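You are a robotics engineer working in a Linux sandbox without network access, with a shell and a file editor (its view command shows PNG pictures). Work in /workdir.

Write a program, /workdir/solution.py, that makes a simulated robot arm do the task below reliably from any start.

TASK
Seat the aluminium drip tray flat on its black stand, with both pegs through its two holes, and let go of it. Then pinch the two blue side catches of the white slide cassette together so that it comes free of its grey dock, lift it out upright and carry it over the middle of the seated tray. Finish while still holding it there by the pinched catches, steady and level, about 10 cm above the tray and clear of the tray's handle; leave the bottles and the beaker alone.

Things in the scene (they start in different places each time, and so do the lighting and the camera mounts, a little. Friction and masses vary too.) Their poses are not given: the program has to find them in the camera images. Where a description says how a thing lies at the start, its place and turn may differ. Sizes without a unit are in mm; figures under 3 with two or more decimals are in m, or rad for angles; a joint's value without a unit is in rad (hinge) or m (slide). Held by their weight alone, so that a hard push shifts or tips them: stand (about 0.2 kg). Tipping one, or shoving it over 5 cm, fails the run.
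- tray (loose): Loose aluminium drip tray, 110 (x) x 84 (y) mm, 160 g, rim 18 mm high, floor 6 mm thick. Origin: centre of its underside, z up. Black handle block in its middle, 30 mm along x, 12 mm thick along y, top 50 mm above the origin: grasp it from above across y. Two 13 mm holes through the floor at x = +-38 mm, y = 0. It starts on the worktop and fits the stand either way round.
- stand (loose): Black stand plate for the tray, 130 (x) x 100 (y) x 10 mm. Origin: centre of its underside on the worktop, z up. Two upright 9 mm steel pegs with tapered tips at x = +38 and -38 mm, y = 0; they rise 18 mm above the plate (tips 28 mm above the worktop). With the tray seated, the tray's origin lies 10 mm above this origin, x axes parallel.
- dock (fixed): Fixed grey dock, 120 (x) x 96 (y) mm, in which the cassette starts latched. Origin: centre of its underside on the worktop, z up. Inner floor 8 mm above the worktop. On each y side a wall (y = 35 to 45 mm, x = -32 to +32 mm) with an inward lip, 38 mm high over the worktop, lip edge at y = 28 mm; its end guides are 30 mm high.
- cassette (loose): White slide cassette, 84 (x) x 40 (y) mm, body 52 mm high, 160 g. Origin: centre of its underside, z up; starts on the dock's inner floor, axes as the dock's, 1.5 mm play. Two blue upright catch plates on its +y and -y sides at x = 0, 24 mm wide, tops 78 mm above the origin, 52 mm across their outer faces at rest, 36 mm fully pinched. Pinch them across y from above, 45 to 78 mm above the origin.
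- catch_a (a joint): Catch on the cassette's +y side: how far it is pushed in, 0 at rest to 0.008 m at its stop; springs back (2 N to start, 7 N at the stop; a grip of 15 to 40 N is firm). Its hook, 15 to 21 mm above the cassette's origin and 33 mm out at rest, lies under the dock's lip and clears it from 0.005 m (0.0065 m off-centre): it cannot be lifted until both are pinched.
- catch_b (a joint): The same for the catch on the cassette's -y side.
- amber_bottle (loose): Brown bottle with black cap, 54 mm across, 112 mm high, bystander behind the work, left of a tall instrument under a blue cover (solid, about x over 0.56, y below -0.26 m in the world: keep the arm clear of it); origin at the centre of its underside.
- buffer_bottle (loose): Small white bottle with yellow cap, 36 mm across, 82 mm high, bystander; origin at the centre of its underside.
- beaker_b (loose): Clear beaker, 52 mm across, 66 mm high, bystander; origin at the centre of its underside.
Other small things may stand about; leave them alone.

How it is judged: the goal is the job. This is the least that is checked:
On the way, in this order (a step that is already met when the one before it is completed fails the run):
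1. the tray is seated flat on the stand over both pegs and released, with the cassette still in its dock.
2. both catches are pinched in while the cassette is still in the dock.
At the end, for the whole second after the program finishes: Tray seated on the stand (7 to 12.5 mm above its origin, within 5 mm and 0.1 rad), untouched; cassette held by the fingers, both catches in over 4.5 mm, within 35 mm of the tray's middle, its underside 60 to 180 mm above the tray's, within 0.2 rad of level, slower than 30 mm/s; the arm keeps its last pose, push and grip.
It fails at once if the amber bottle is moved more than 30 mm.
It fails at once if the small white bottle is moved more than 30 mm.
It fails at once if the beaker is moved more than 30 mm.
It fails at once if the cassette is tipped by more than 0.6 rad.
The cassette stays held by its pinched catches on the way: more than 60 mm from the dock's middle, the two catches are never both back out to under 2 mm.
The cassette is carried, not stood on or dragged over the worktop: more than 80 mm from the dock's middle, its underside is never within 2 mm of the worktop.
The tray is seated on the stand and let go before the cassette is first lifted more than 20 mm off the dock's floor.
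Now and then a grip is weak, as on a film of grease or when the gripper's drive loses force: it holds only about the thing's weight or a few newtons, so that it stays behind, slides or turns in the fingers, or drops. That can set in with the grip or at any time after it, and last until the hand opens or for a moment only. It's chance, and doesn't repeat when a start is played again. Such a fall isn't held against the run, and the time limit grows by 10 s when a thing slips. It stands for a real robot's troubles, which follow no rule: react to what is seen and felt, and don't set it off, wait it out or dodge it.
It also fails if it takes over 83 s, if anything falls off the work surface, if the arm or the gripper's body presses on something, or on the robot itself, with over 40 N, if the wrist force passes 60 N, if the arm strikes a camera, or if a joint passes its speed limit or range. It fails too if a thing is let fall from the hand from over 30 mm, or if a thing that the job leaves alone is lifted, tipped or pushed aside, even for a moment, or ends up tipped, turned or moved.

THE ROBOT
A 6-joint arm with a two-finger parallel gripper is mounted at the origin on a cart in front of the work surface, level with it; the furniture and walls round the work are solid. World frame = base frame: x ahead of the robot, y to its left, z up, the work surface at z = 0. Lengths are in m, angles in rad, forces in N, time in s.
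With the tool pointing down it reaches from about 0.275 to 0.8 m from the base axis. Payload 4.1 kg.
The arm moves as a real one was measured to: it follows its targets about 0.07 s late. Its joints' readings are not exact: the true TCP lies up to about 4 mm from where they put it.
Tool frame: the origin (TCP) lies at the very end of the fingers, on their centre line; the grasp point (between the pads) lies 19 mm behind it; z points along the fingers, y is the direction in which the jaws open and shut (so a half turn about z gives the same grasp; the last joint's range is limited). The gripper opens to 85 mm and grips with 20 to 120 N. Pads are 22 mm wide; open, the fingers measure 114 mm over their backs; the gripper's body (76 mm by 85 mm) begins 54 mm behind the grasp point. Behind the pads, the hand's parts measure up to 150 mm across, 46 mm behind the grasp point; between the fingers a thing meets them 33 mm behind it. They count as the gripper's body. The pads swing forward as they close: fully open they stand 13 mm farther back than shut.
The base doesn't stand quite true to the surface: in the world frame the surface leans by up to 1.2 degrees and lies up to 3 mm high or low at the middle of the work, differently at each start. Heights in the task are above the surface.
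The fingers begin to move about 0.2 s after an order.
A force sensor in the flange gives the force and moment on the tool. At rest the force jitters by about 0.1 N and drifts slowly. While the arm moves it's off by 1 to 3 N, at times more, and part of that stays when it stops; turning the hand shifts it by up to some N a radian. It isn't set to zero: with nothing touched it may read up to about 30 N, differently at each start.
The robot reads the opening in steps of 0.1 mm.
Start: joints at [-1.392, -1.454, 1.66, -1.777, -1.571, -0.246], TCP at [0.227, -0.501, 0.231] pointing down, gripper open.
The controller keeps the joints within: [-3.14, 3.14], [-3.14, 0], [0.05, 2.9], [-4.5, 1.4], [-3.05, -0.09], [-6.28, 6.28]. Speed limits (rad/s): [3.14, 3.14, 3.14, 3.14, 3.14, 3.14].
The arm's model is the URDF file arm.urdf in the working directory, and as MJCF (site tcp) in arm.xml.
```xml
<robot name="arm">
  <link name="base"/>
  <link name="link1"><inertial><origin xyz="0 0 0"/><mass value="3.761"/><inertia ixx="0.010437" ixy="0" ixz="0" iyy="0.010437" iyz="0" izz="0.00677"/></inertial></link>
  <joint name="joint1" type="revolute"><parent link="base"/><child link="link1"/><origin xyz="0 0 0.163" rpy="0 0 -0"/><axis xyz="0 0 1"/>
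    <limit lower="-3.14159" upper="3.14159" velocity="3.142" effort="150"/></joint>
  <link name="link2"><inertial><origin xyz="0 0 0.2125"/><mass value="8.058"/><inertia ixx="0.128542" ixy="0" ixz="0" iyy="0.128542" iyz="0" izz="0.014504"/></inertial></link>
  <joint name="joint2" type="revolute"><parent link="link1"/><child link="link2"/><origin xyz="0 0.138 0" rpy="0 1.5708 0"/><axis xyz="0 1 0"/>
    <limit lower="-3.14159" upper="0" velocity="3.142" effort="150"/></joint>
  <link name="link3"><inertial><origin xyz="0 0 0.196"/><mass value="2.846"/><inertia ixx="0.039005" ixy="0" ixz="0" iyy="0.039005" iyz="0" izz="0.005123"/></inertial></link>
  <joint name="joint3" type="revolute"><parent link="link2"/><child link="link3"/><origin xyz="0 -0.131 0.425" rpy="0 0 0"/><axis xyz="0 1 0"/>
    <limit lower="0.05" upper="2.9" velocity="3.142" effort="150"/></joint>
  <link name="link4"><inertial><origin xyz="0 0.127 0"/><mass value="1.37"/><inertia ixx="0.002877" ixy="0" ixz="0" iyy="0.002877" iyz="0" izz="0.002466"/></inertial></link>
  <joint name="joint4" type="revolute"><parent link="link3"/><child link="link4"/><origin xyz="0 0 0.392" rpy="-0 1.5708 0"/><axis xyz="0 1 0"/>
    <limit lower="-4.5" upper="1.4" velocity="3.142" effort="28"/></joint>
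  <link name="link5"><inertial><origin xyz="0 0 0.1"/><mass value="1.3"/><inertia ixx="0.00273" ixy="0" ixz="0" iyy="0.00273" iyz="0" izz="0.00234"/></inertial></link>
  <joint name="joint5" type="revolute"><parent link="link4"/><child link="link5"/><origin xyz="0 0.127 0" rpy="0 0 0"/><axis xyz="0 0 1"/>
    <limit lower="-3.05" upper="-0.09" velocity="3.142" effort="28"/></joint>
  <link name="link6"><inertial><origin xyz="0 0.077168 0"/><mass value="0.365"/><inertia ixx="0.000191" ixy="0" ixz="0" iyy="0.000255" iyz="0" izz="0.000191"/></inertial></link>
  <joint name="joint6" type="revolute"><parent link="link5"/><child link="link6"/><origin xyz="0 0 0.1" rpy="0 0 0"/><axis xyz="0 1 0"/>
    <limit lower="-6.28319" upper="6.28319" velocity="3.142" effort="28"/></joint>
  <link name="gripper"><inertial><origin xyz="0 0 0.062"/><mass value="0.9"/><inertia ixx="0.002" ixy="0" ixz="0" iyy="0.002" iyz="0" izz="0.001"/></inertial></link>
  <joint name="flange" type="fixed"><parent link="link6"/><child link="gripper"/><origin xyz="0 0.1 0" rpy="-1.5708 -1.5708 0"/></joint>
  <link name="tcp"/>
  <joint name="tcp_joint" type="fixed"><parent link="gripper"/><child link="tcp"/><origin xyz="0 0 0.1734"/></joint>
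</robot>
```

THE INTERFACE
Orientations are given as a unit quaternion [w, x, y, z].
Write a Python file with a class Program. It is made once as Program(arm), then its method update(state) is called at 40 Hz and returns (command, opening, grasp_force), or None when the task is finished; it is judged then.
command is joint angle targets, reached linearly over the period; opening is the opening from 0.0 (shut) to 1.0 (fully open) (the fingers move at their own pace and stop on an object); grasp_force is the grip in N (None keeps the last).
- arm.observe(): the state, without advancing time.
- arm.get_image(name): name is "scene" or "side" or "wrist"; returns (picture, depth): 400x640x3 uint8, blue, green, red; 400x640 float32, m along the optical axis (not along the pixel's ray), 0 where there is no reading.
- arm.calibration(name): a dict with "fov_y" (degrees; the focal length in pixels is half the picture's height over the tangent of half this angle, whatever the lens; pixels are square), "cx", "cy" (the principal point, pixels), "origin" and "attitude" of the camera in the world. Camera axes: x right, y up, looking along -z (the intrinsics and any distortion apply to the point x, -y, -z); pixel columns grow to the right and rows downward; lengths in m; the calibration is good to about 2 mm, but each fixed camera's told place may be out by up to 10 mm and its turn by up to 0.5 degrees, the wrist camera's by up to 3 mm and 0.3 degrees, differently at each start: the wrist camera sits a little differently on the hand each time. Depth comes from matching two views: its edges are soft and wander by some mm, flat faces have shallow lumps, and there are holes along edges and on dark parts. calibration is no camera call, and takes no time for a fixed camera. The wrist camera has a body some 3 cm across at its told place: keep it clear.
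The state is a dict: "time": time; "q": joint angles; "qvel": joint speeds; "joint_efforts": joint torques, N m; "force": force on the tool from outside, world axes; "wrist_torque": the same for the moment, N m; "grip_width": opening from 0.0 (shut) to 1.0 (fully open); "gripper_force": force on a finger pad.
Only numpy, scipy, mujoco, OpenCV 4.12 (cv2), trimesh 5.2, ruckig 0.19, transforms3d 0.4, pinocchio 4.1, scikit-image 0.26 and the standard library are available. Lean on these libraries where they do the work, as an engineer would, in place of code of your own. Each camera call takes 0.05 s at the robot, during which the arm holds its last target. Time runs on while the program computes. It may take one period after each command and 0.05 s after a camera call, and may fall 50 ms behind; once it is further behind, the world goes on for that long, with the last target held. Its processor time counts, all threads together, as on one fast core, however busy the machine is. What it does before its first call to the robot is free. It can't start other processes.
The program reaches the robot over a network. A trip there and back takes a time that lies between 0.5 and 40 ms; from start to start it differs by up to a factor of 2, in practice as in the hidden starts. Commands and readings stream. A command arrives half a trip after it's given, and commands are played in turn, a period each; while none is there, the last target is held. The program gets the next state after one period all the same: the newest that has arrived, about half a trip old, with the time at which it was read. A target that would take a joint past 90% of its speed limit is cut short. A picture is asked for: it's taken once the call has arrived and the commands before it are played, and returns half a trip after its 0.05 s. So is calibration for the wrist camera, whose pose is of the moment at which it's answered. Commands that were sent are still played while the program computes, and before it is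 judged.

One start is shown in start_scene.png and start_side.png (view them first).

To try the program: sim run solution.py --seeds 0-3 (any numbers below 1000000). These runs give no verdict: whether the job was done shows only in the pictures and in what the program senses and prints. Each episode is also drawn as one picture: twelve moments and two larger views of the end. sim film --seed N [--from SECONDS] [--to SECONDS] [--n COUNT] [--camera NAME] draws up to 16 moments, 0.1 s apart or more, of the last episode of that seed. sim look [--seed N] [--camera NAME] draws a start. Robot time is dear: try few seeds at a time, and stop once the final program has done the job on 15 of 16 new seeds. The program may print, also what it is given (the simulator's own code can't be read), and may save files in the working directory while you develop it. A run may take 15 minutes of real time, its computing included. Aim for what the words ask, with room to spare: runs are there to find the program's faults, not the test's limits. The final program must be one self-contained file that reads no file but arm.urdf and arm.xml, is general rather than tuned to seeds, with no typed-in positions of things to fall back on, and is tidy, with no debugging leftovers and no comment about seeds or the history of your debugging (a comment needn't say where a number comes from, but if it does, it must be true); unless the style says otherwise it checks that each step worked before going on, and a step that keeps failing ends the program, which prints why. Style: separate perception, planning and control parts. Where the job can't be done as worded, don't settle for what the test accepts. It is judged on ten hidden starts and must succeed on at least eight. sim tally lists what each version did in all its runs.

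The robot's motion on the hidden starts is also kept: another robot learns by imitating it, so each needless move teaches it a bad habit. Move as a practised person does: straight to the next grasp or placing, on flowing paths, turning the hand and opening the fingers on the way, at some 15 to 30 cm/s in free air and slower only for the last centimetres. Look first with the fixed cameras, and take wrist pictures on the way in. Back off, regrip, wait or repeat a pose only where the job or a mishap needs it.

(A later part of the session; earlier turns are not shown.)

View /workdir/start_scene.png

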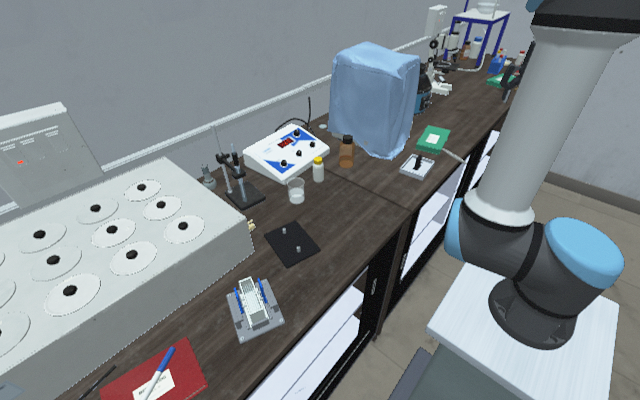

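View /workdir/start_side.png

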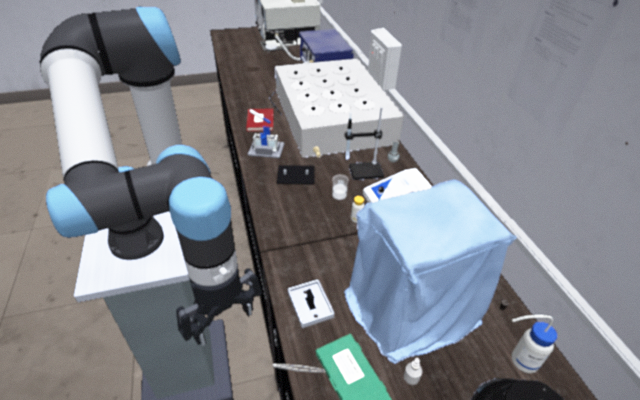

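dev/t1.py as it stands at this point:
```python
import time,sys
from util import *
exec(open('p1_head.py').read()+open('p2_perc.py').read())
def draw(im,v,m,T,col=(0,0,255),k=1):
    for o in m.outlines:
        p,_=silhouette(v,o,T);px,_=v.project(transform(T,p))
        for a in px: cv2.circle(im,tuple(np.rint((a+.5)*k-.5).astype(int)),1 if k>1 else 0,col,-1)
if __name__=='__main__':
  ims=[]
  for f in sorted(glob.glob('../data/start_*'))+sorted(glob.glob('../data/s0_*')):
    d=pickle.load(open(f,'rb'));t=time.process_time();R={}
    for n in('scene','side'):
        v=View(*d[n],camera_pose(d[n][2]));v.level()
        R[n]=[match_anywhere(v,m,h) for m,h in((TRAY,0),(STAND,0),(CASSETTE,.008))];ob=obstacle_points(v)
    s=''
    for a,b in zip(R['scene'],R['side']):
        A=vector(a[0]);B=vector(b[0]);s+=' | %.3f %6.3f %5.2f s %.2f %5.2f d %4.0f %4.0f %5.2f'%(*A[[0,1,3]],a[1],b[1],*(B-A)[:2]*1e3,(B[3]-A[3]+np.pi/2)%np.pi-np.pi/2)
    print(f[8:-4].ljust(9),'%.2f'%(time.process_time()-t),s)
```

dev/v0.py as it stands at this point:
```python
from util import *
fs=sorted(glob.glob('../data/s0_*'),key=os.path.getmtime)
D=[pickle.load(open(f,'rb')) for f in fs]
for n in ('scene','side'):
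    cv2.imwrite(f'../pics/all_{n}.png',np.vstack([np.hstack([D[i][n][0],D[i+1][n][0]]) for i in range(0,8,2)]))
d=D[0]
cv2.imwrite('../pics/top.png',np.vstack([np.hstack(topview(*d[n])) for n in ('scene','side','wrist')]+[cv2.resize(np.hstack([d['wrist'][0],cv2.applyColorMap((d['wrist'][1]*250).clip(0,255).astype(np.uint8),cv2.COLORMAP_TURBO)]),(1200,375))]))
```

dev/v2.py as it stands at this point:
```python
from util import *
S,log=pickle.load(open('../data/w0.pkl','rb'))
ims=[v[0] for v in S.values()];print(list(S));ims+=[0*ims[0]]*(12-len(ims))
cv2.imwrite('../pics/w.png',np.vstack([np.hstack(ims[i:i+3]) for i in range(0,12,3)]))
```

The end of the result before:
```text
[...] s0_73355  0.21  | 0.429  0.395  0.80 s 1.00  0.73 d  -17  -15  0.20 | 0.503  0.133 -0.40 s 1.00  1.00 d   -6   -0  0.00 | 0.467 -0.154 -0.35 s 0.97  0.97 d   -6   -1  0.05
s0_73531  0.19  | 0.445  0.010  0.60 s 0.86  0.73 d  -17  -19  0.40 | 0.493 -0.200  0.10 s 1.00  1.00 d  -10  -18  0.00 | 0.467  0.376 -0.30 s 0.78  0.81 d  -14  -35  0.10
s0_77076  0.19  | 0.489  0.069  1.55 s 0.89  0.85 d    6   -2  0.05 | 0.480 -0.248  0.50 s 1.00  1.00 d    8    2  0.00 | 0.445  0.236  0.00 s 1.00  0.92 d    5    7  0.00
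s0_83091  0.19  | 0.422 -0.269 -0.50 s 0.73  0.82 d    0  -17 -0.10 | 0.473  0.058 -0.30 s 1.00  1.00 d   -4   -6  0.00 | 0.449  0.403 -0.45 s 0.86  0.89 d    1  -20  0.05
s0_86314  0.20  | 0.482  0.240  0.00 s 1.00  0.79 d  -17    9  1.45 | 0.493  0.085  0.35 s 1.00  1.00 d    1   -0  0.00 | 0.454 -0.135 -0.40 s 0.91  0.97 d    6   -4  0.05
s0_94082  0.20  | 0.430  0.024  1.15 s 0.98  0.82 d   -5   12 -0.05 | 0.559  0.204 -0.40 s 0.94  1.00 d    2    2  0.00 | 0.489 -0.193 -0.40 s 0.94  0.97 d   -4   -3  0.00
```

```bash
cd /workdir/dev; cat > t2.py <<'E'
from t1 import *
for f in sorted(glob.glob('../data/start_*'))+sorted(glob.glob('../data/s0_*')):
    d=pickle.load(open(f,'rb'));t=time.process_time();R={}
    for n in('scene','side'):
        v=View(*d[n],camera_pose(d[n][2]));v.level();R[n]=[]
        for m,h in((TRAY,0),(STAND,0),(CASSETTE,.008)):
            T,s=match_anywhere(v,m,h);T2,e=fit_edges(v,m,T,.0005,.002);R[n].append((T2,s,e,vector(between(T,T2))[3]))
    s=''
    for a,b in zip(R['scene'],R['side']):
        A=vector(a[0]);B=vector(b[0]);s+=' | s %.2f %.2f e %.2f %.2f ch %5.2f %5.2f d %4.0f %4.0f %5.2f'%(a[1],b[1],a[2],b[2],a[3],b[3],*(B-A)[:2]*1e3,(B[3]-A[3]+np.pi/2)%np.pi-np.pi/2)
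    print(f[8:-4].ljust(9),'%.2f'%(time.process_time()-t),s)
S,log=pickle.load(open('../data/w0.pkl','rb'));ims=[]
np.set_printoptions(suppress=True,precision=1,linewidth=200)
for m,h,names in((TRAY,0,['stand15','dock17','dock11']),(STAND,0,['tray15','moving','stand15','stand07','heldside','heldover','heldlow']),(CASSETTE,.008,['tray15','moving','tray08','held','heldside'])):
  for n in names:
    t=time.process_time();v=View(*S[n][:3],camera_pose(S[n][2]));t1=time.process_time()
    T,s=match_anywhere(v,m,h);t2=time.process_time();T2,e=fit_edges(v,m,T,.003,.02);t3=time.process_time()
    V=vector(T2);V[3]=(V[3]+1.57)%np.pi-1.57
    print(m.name,n,V*1e3,'plane',v.plane*1e3,'dz %.1f'%((V[2]-v.worktop_height(V[:2])-h)*1e3),'%.2f %.2f'%(s,e),np.array([t1-t,t2-t1,t3-t2])*1e3)
    im=cv2.resize(S[n][0],None,fx=3,fy=3,interpolation=cv2.INTER_CUBIC);draw(im,v,m,T2,k=3);c=(v.project(T2[:3,3]+[0,0,.03])[0]*3).astype(int)
    ims.append(cv2.getRectSubPix(im,(600,600),(float(c[0]),float(c[1]))))
cv2.imwrite('../pics/w.png',np.vstack([np.hstack([ims[i] for i in r]) for r in((0,2,3),(6,7,9),(11,12,14))]))
print([(x['time'],x['q'][0]) for x in S['moving'][3:]],[(l[0]['time'],l[0]['q'][0].round(4)) for l in log if 3.8<l[0]['time']<4.1])
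E
OMP_NUM_THREADS=1 python t2.py
```

View /workdir/pics/w.png

```text
start_0   0.26  | s 1.00 0.76 e 1.00 0.88 ch  0.03  0.02 d    5    9 -0.01 | s 1.00 0.96 e 1.00 1.00 ch  0.03  0.06 d    0   -2 -0.01 | s 0.94 0.97 e 0.00 0.00 ch -0.00  0.00 d    1   -6 -0.05
start_1   0.22  | s 0.98 0.73 e 0.84 0.96 ch -0.03  0.37 d    3    4 -0.05 | s 1.00 0.87 e 1.00 1.00 ch  0.01 -0.05 d   -1  -10 -0.01 | s 0.92 0.97 e 0.00 0.00 ch  0.00  0.00 d   -2  -10  0.05
start_2   0.21  | s 0.85 0.75 e 1.00 0.33 ch  0.04 -0.02 d   23   -3 -1.51 | s 1.00 1.00 e 1.00 1.00 ch  0.00  0.01 d   11    1  0.01 | s 0.84 0.89 e 0.00 0.00 ch  0.00 -0.00 d    7   -2  0.10
start_3   0.21  | s 0.98 0.88 e 0.70 0.00 ch  0.03 -0.00 d   -0  -10  0.02 | s 1.00 1.00 e 0.99 1.00 ch -0.04  0.00 d    3   -4 -0.01 | s 0.94 0.97 e 0.00 0.00 ch -0.00  0.00 d    5  -10  0.05
start_4   0.23  | s 0.80 0.88 e 0.71 0.81 ch  0.11  0.11 d   -5   19  0.00 | s 1.00 1.00 e 1.00 1.00 ch  0.02 -0.03 d    0   -3 -0.01 | s 0.84 0.86 e 0.00 0.00 ch -0.00 -0.00 d   15  -28 -0.05
start_5   0.22  | s 0.98 0.85 e 0.69 0.77 ch -0.00  0.01 d  -16   15  0.01 | s 1.00 1.00 e 0.98 1.00 ch  0.00 -0.01 d   -8   -8 -0.01 | s 0.94 0.97 e 0.00 0.00 ch -0.00 -0.00 d   -7  -12  0.00
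start_6   0.22  | s 0.91 0.77 e 0.78 0.72 ch  0.12 -0.07 d   -2   24  0.01 | s 1.00 1.00 e 1.00 1.00 ch -0.01  0.12 d    6   10 -0.01 | s 0.91 0.97 e 0.00 0.00 ch  0.00  0.00 d    1   -4  0.00
start_7   0.23  | s 1.00 0.76 e 0.80 1.00 ch  0.02 -0.07 d   -6   28 -0.04 | s 1.00 1.00 e 1.00 0.97 ch  0.02 -0.04 d    1   10 -0.00 | s 0.94 0.97 e 0.00 0.00 ch  0.00 -0.00 d    5    2  0.10
s0_12710  0.22  | s 0.95 0.82 e 0.70 0.83 ch -0.07 -0.02 d   -3   24  0.00 | s 1.00 1.00 e 1.00 1.00 ch  0.02 -0.02 d    0    7  0.00 | s 0.85 0.89 e 0.00 0.00 ch -0.00 -0.00 d   -8  -10  0.00
s0_17502  0.22  | s 0.98 0.85 e 0.70 0.75 ch -0.03  0.01 d   -3   14 -0.01 | s 1.00 1.00 e 1.00 1.00 ch  0.02 -0.03 d   -4   -2 -0.00 | s 0.89 0.97 e 0.00 0.00 ch  0.00 -0.00 d   -0  -13  0.05
s0_22527  0.23  | s 0.92 0.79 e 0.68 1.00 ch -0.02 -0.23 d    3    4 -0.00 | s 1.00 1.00 e 1.00 1.00 ch -0.02 -0.01 d    8    0  0.01 | s 0.85 0.89 e 0.00 0.00 ch -0.00 -0.00 d   11  -20  0.10
s0_23865  0.21  | s 0.97 0.79 e 0.76 1.00 ch  0.03  0.26 d   -4    3 -0.03 | s 1.00 1.00 e 1.00 0.99 ch  0.01 -0.02 d   -2  -10  0.02 | s 0.82 0.74 e 0.00 0.00 ch  0.00 -0.00 d   -3  -14  0.05
s0_25216  0.23  | s 0.89 0.88 e 0.71 0.88 ch -0.01 -0.04 d    2   12  0.02 | s 1.00 0.97 e 1.00 1.00 ch  0.04  0.08 d    6   -9 -0.01 | s 0.92 0.97 e 0.00 0.00 ch  0.00 -0.00 d    8  -15  0.05
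s0_27201  0.22  | s 1.00 0.67 e 0.78 0.45 ch -0.00 -0.07 d    7    4  1.13 | s 1.00 1.00 e 1.00 1.00 ch -0.01 -0.01 d    8   -6  0.00 | s 0.98 0.92 e 0.00 0.00 ch -0.00 -0.00 d    6   -3  0.05
s0_31449  0.21  | s 1.00 0.70 e 0.77 0.00 ch  0.01  0.00 d  -11   -8  0.89 | s 1.00 1.00 e 1.00 1.00 ch -0.01  0.04 d   -1   -4 -0.00 | s 0.94 0.97 e 0.00 0.00 ch -0.00 -0.00 d    3   -6  0.00
s0_3390   0.23  | s 0.98 0.88 e 0.72 0.83 ch  0.04 -0.00 d    0    6  0.01 | s 1.00 1.00 e 1.00 1.00 ch  0.00  0.00 d    7  -12  0.00 | s 0.94 0.97 e 0.00 0.00 ch -0.00 -0.00 d   10  -20  0.05
s0_33904  0.22  | s 0.98 0.88 e 0.89 1.00 ch -0.03 -0.03 d    5    6  0.00 | s 1.00 1.00 e 1.00 1.00 ch  0.03 -0.01 d    7    4  0.00 | s 0.92 0.77 e 0.00 0.00 ch  0.00 -0.00 d  -10  -31  0.30
s0_57538  0.24  | s 0.98 0.70 e 0.70 0.92 ch  0.03 -0.33 d  -11   -5  0.10 | s 0.98 1.00 e 0.99 1.00 ch  0.02 -0.02 d   -3  -11  0.01 | s 0.97 0.94 e 0.00 0.00 ch -0.00 -0.00 d   -1  -18  0.00
s0_73355  0.23  | s 1.00 0.73 e 0.73 1.00 ch  0.04 -0.12 d  -13   17  0.03 | s 1.00 1.00 e 1.00 1.00 ch  0.01  0.03 d   -7    3  0.02 | s 0.97 0.97 e 0.00 0.00 ch  0.00  0.00 d   -6   -1  0.05
s0_73531  0.21  | s 0.86 0.73 e 0.66 0.97 ch  0.20 -0.20 d  -20    6 -0.00 | s 1.00 1.00 e 1.00 1.00 ch  0.02  0.01 d  -14  -14 -0.01 | s 0.78 0.81 e 0.00 0.00 ch  0.00 -0.00 d  -14  -35  0.10
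s0_77076  0.22  | s 0.89 0.85 e 0.79 1.00 ch  0.03 -0.01 d    6    7  0.01 | s 1.00 1.00 e 1.00 1.00 ch -0.02 -0.01 d    8    5  0.01 | s 1.00 0.92 e 0.00 0.00 ch  0.00  0.00 d    5    7  0.00
s0_83091  0.23  | s 0.73 0.82 e 1.00 0.91 ch -0.12 -0.02 d    0    3  0.01 | s 1.00 1.00 e 1.00 1.00 ch  0.01  0.03 d   -7   -5  0.02 | s 0.86 0.89 e 0.00 0.00 ch -0.00 -0.00 d    1  -20  0.05
s0_86314  0.23  | s 1.00 0.79 e 0.96 0.00 ch  0.02 -0.00 d  -15   10  1.43 | s 1.00 1.00 e 1.00 1.00 ch -0.01 -0.01 d   -2    9  0.00 | s 0.91 0.97 e 0.00 0.00 ch -0.00  0.00 d    6   -4  0.05
s0_94082  0.24  | s 0.98 0.82 e 0.67 0.90 ch -0.06 -0.01 d  -11   10 -0.00 | s 0.94 1.00 e 1.00 1.00 ch  0.02  0.02 d   -2   -2  0.00 | s 0.94 0.97 e 0.00 0.00 ch -0.00 -0.00 d   -4   -3  0.00
tray stand15 [ 461.4  250.1    9.6 -658.2   10.9   15.1] plane [ 1.9 16.4  5.9] dz -0.3 0.92 1.00 [ 9.8 35.8 14.2]
tray dock17 [ 462.5  251.9    8.8 -657.3   11.    22.8] plane [ 1.5 16.8  5.1] dz -0.5 1.00 0.93 [ 7.4 14.1 12.3]
tray dock11 [ 460.4  248.8    7.9 -657.4    2.2   34.6] plane [ 1.6 16.9  4.9] dz -1.1 1.00 0.73 [ 6.3 14.7 14.7]
stand tray15 [511.8 106.    7.4 239.8   3.5 -14.1] plane [ 2.5 15.1  7.1] dz -1.3 1.00 0.96 [ 7.  24.1 18.2]
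stand moving [516.4 117.    6.6 240.7 -13.2 -16.9] plane [ 2.1 16.4  6.3] dz -1.6 1.00 1.00 [ 6.6 24.6 20.1]
stand stand15 [513.9 105.1   5.9 236.3 -21.5  25.4] plane [ 1.9 16.4  5.9] dz -1.6 1.00 0.97 [ 6.1 14.7 19.2]
stand stand07 [513.5 104.5   5.4 235.5 -11.3  32.6] plane [ 1.7 16.6  5.6] dz -1.9 0.95 0.98 [ 6.5 16.  18.3]
stand heldside [513.3 104.6   6.5 234.5 -24.8 -13.6] plane [ 2.1 16.   6.3] dz -1.5 0.77 1.00 [ 6.6 24.6 19.3]
stand heldover [513.9 105.    6.1 235.7 -23.3  24.5] plane [ 1.8 16.6  5.8] dz -1.4 1.00 0.98 [ 6.2 14.9 18.1]
stand heldlow [513.5 104.5   5.3 235.  -13.5  28.9] plane [ 1.9 16.3  5.6] dz -2.0 0.94 0.98 [ 6.4 16.5 18.2]
cassette tray15 [ 544.3  -45.8   12.6 -478.5   -1.7   16.8] plane [ 2.5 15.1  7.1] dz -1.9 0.98 1.00 [ 6.5 11.2 13.5]
cassette moving [ 548.1  -36.3   10.8 -470.3    5.   -11. ] plane [ 2.1 16.4  6.3] dz -3.0 0.95 1.00 [ 6.1 11.3 12.4]
cassette tray08 [ 545.3  -44.    11.5 -477.5    0.7   42.8] plane [ 2.7 15.3  6.9] dz -2.8 1.00 1.00 [ 6.3 11.4 14.3]
cassette held [ 544.4  -45.4   12.2 -478.2    0.6   23.3] plane [ 2.7 15.2  7.1] dz -2.2 0.98 1.00 [ 6.2 10.9 12.7]
cassette heldside [ 543.6  -49.6   10.  -474.7    2.8  -10.7] plane [ 2.1 16.   6.3] dz -3.6 0.99 1.00 [ 6.4 11.6 12.6]
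[(3.875, np.float64(-0.20397600000000002)), (3.9417, np.float64(-0.175272)), (3.9417, np.float64(-0.175272))] [(3.825, np.float64(-0.2299)), (3.85, np.float64(-0.2169)), (3.875, np.float64(-0.204)), (3.9667, np.float64(-0.1712)), (3.9917, np.float64(-0.1673)), (4.0167, np.float64(-0.1604)), (4.0417, np.float64(-0.1506)), (4.0667, np.float64(-0.1394)), (4.0917, np.float64(-0.1275))]
```

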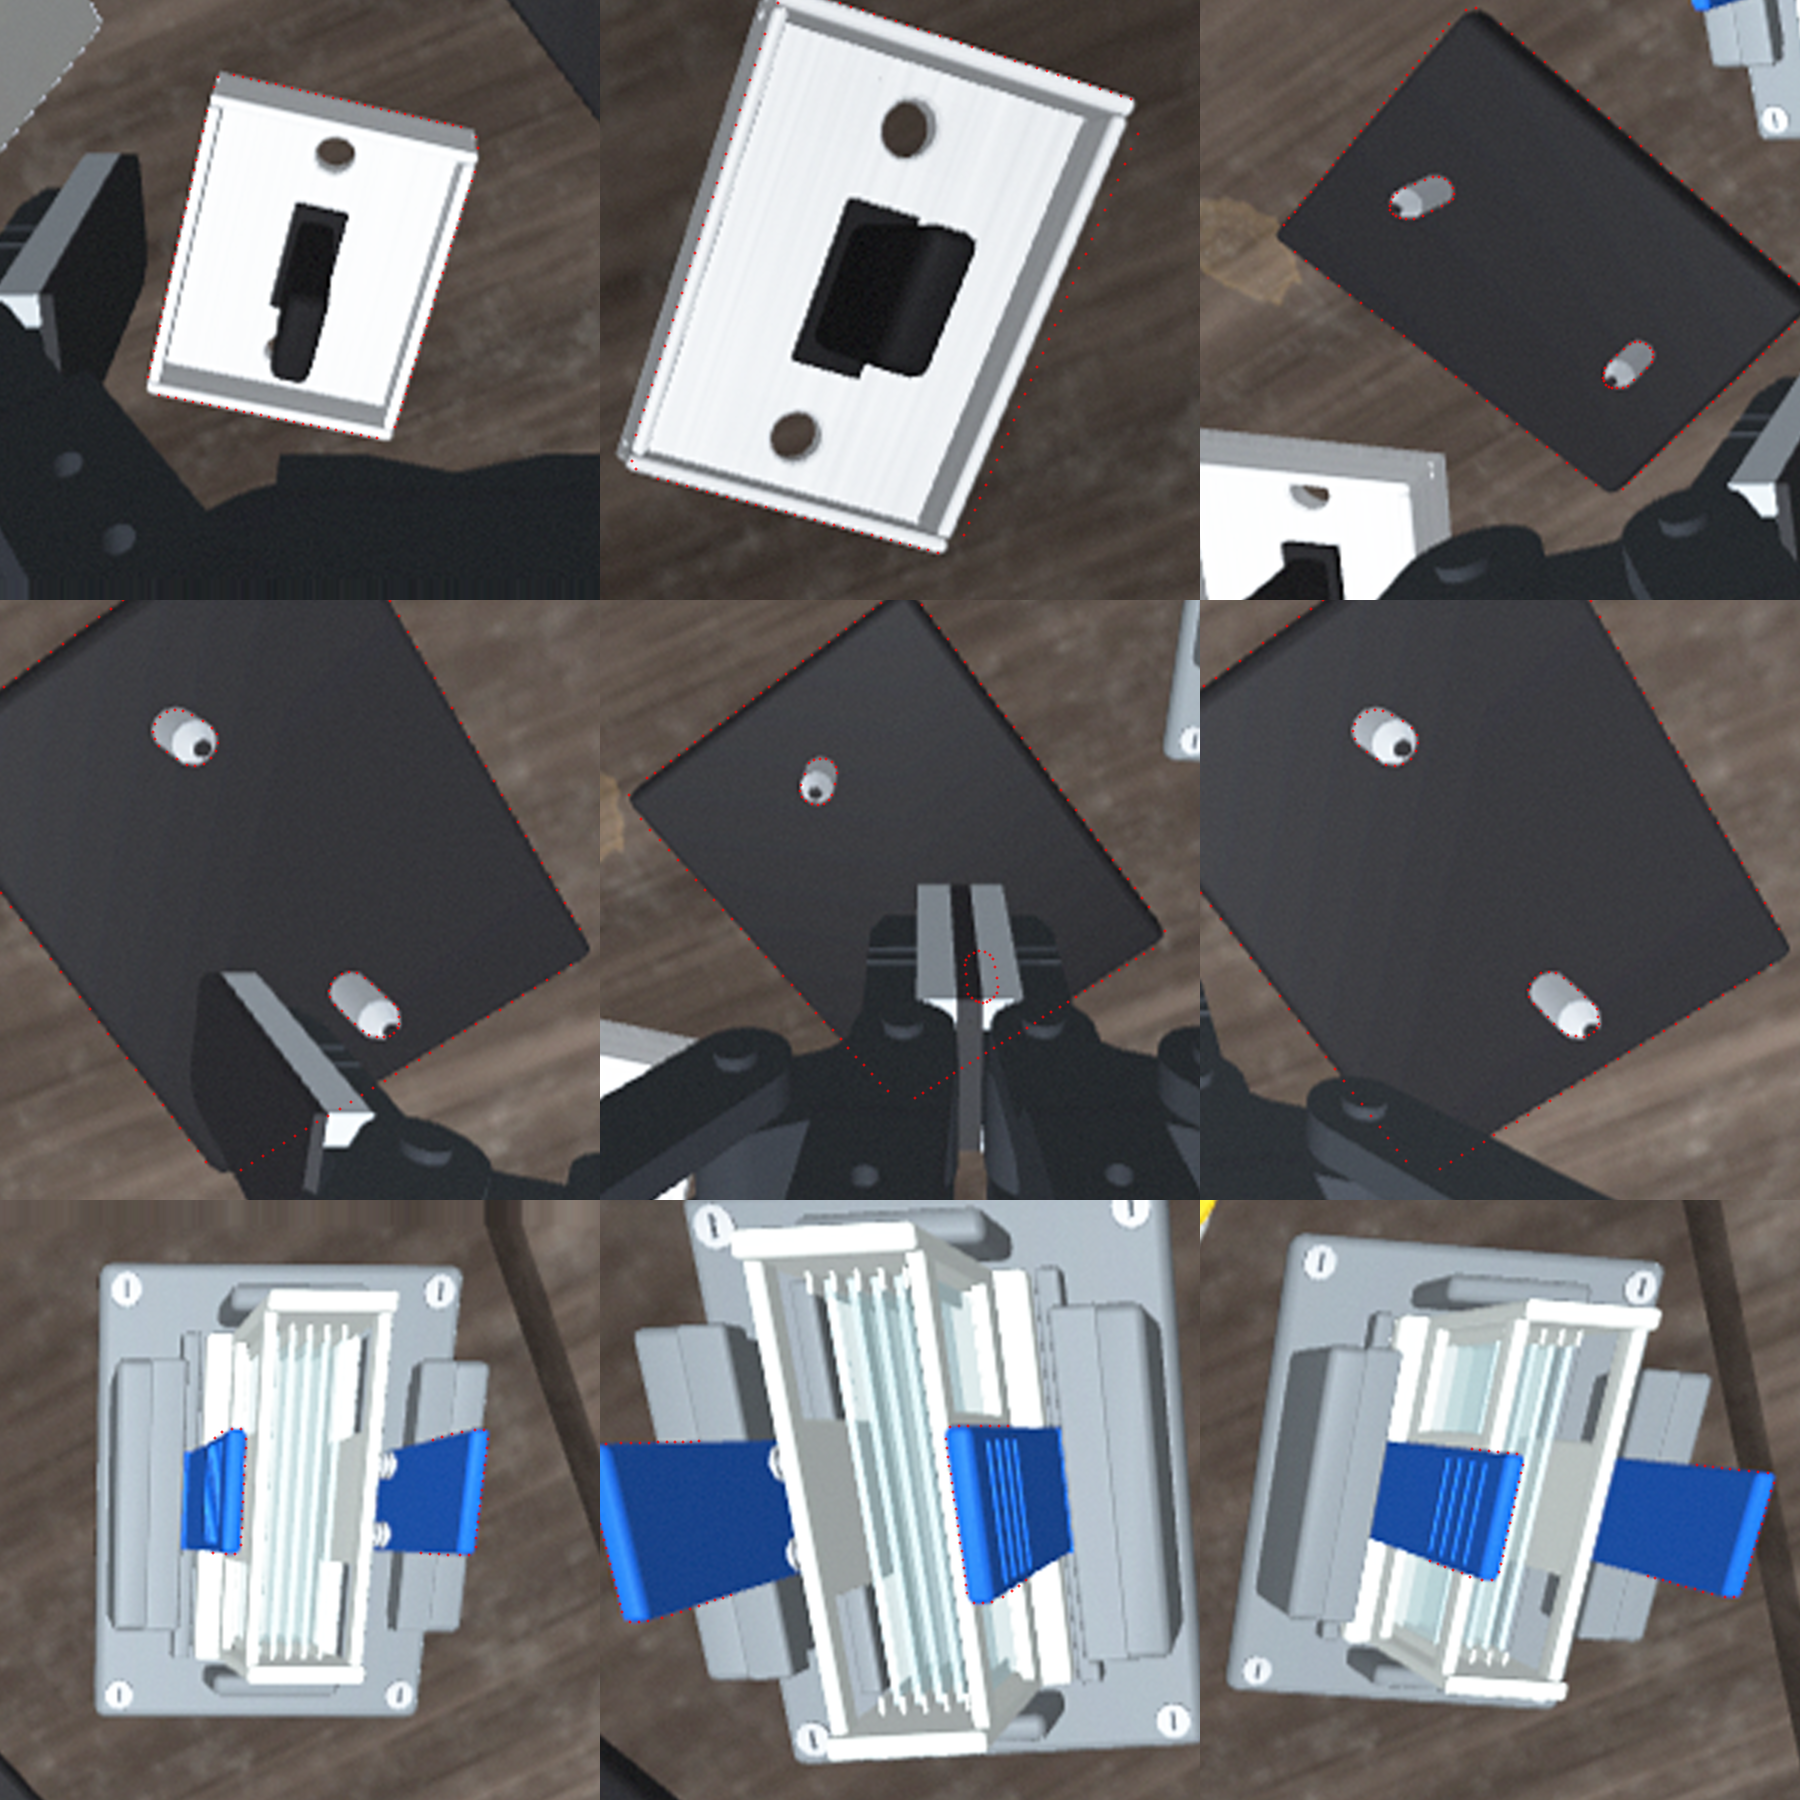

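```bash
cd /workdir/dev; cat > t3.py <<'E'
from t1 import *
S,log=pickle.load(open('../data/w0.pkl','rb'))
np.set_printoptions(suppress=True,precision=2,linewidth=200)
data=[]
for n in ['tray15','stand15','stand07','heldside','heldover','heldlow']:
    v=View(*S[n][:3],camera_pose(S[n][2]));T,s=match_anywhere(v,STAND,0);T,e=fit_edges(v,STAND,T,.003,.02)
    E=[find_edges(v,o,T,3) for o in STAND.outlines];f=depth_samples(v,STAND,T)
    print(n,'face above plane',np.mean(f[:,2]-v.worktop_height(f[:,:2]))*1e3, 'cam',v.camera[:3,3])
    data.append((v,T,E))
def res(x,usek):
    r=[]
    for i,(v,T,E) in enumerate(data):
        p=x[4+3*i:7+3*i];xy=T[:2,3]+p[:2];P=pose(*xy,v.worktop_height(xy)+x[3],pitch=-v.plane[0],roll=v.plane[1])@pose(yaw=vector(T)[3]+p[2])
        for j,(pt,nm,ed,_) in enumerate(E):
            px=v.project(transform(P,pt))[0];u=(px-v.centre)/v.focal;px=v.centre+v.focal*u*(1+usek*x[0]*(u**2).sum(1,keepdims=True))
            r.append(((px-ed)*nm).sum(1)+x[1+(j>0)])
    return np.concatenate(r)
for k in(0,1):
    R=least_squares(res,np.zeros(22),args=(k,),loss='cauchy',f_scale=.4);print(R.x[:3],R.x[3]*1e3,R.cost,np.median(abs(R.fun)))
E
OMP_NUM_THREADS=1 python t3.py
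```

```text
tray15 face above plane 9.917538060574698 cam [ 0.52 -0.11  0.29]
stand15 face above plane 9.665628122514216 cam [0.62 0.15 0.29]
stand07 face above plane 9.883755194468067 cam [0.62 0.15 0.21]
heldside face above plane 10.333447280363739 cam [0.62 0.05 0.27]
heldover face above plane 9.950881957410004 cam [0.62 0.15 0.27]
heldlow face above plane 10.145342011550131 cam [0.62 0.15 0.21]
[ 0.   -0.43 -0.02] -2.0918122129164285 30.642746931405544 0.15948823617955504
[-0.01 -0.53 -0.02] -1.2861015338333475 29.075520089001177 0.1706840203364834
```

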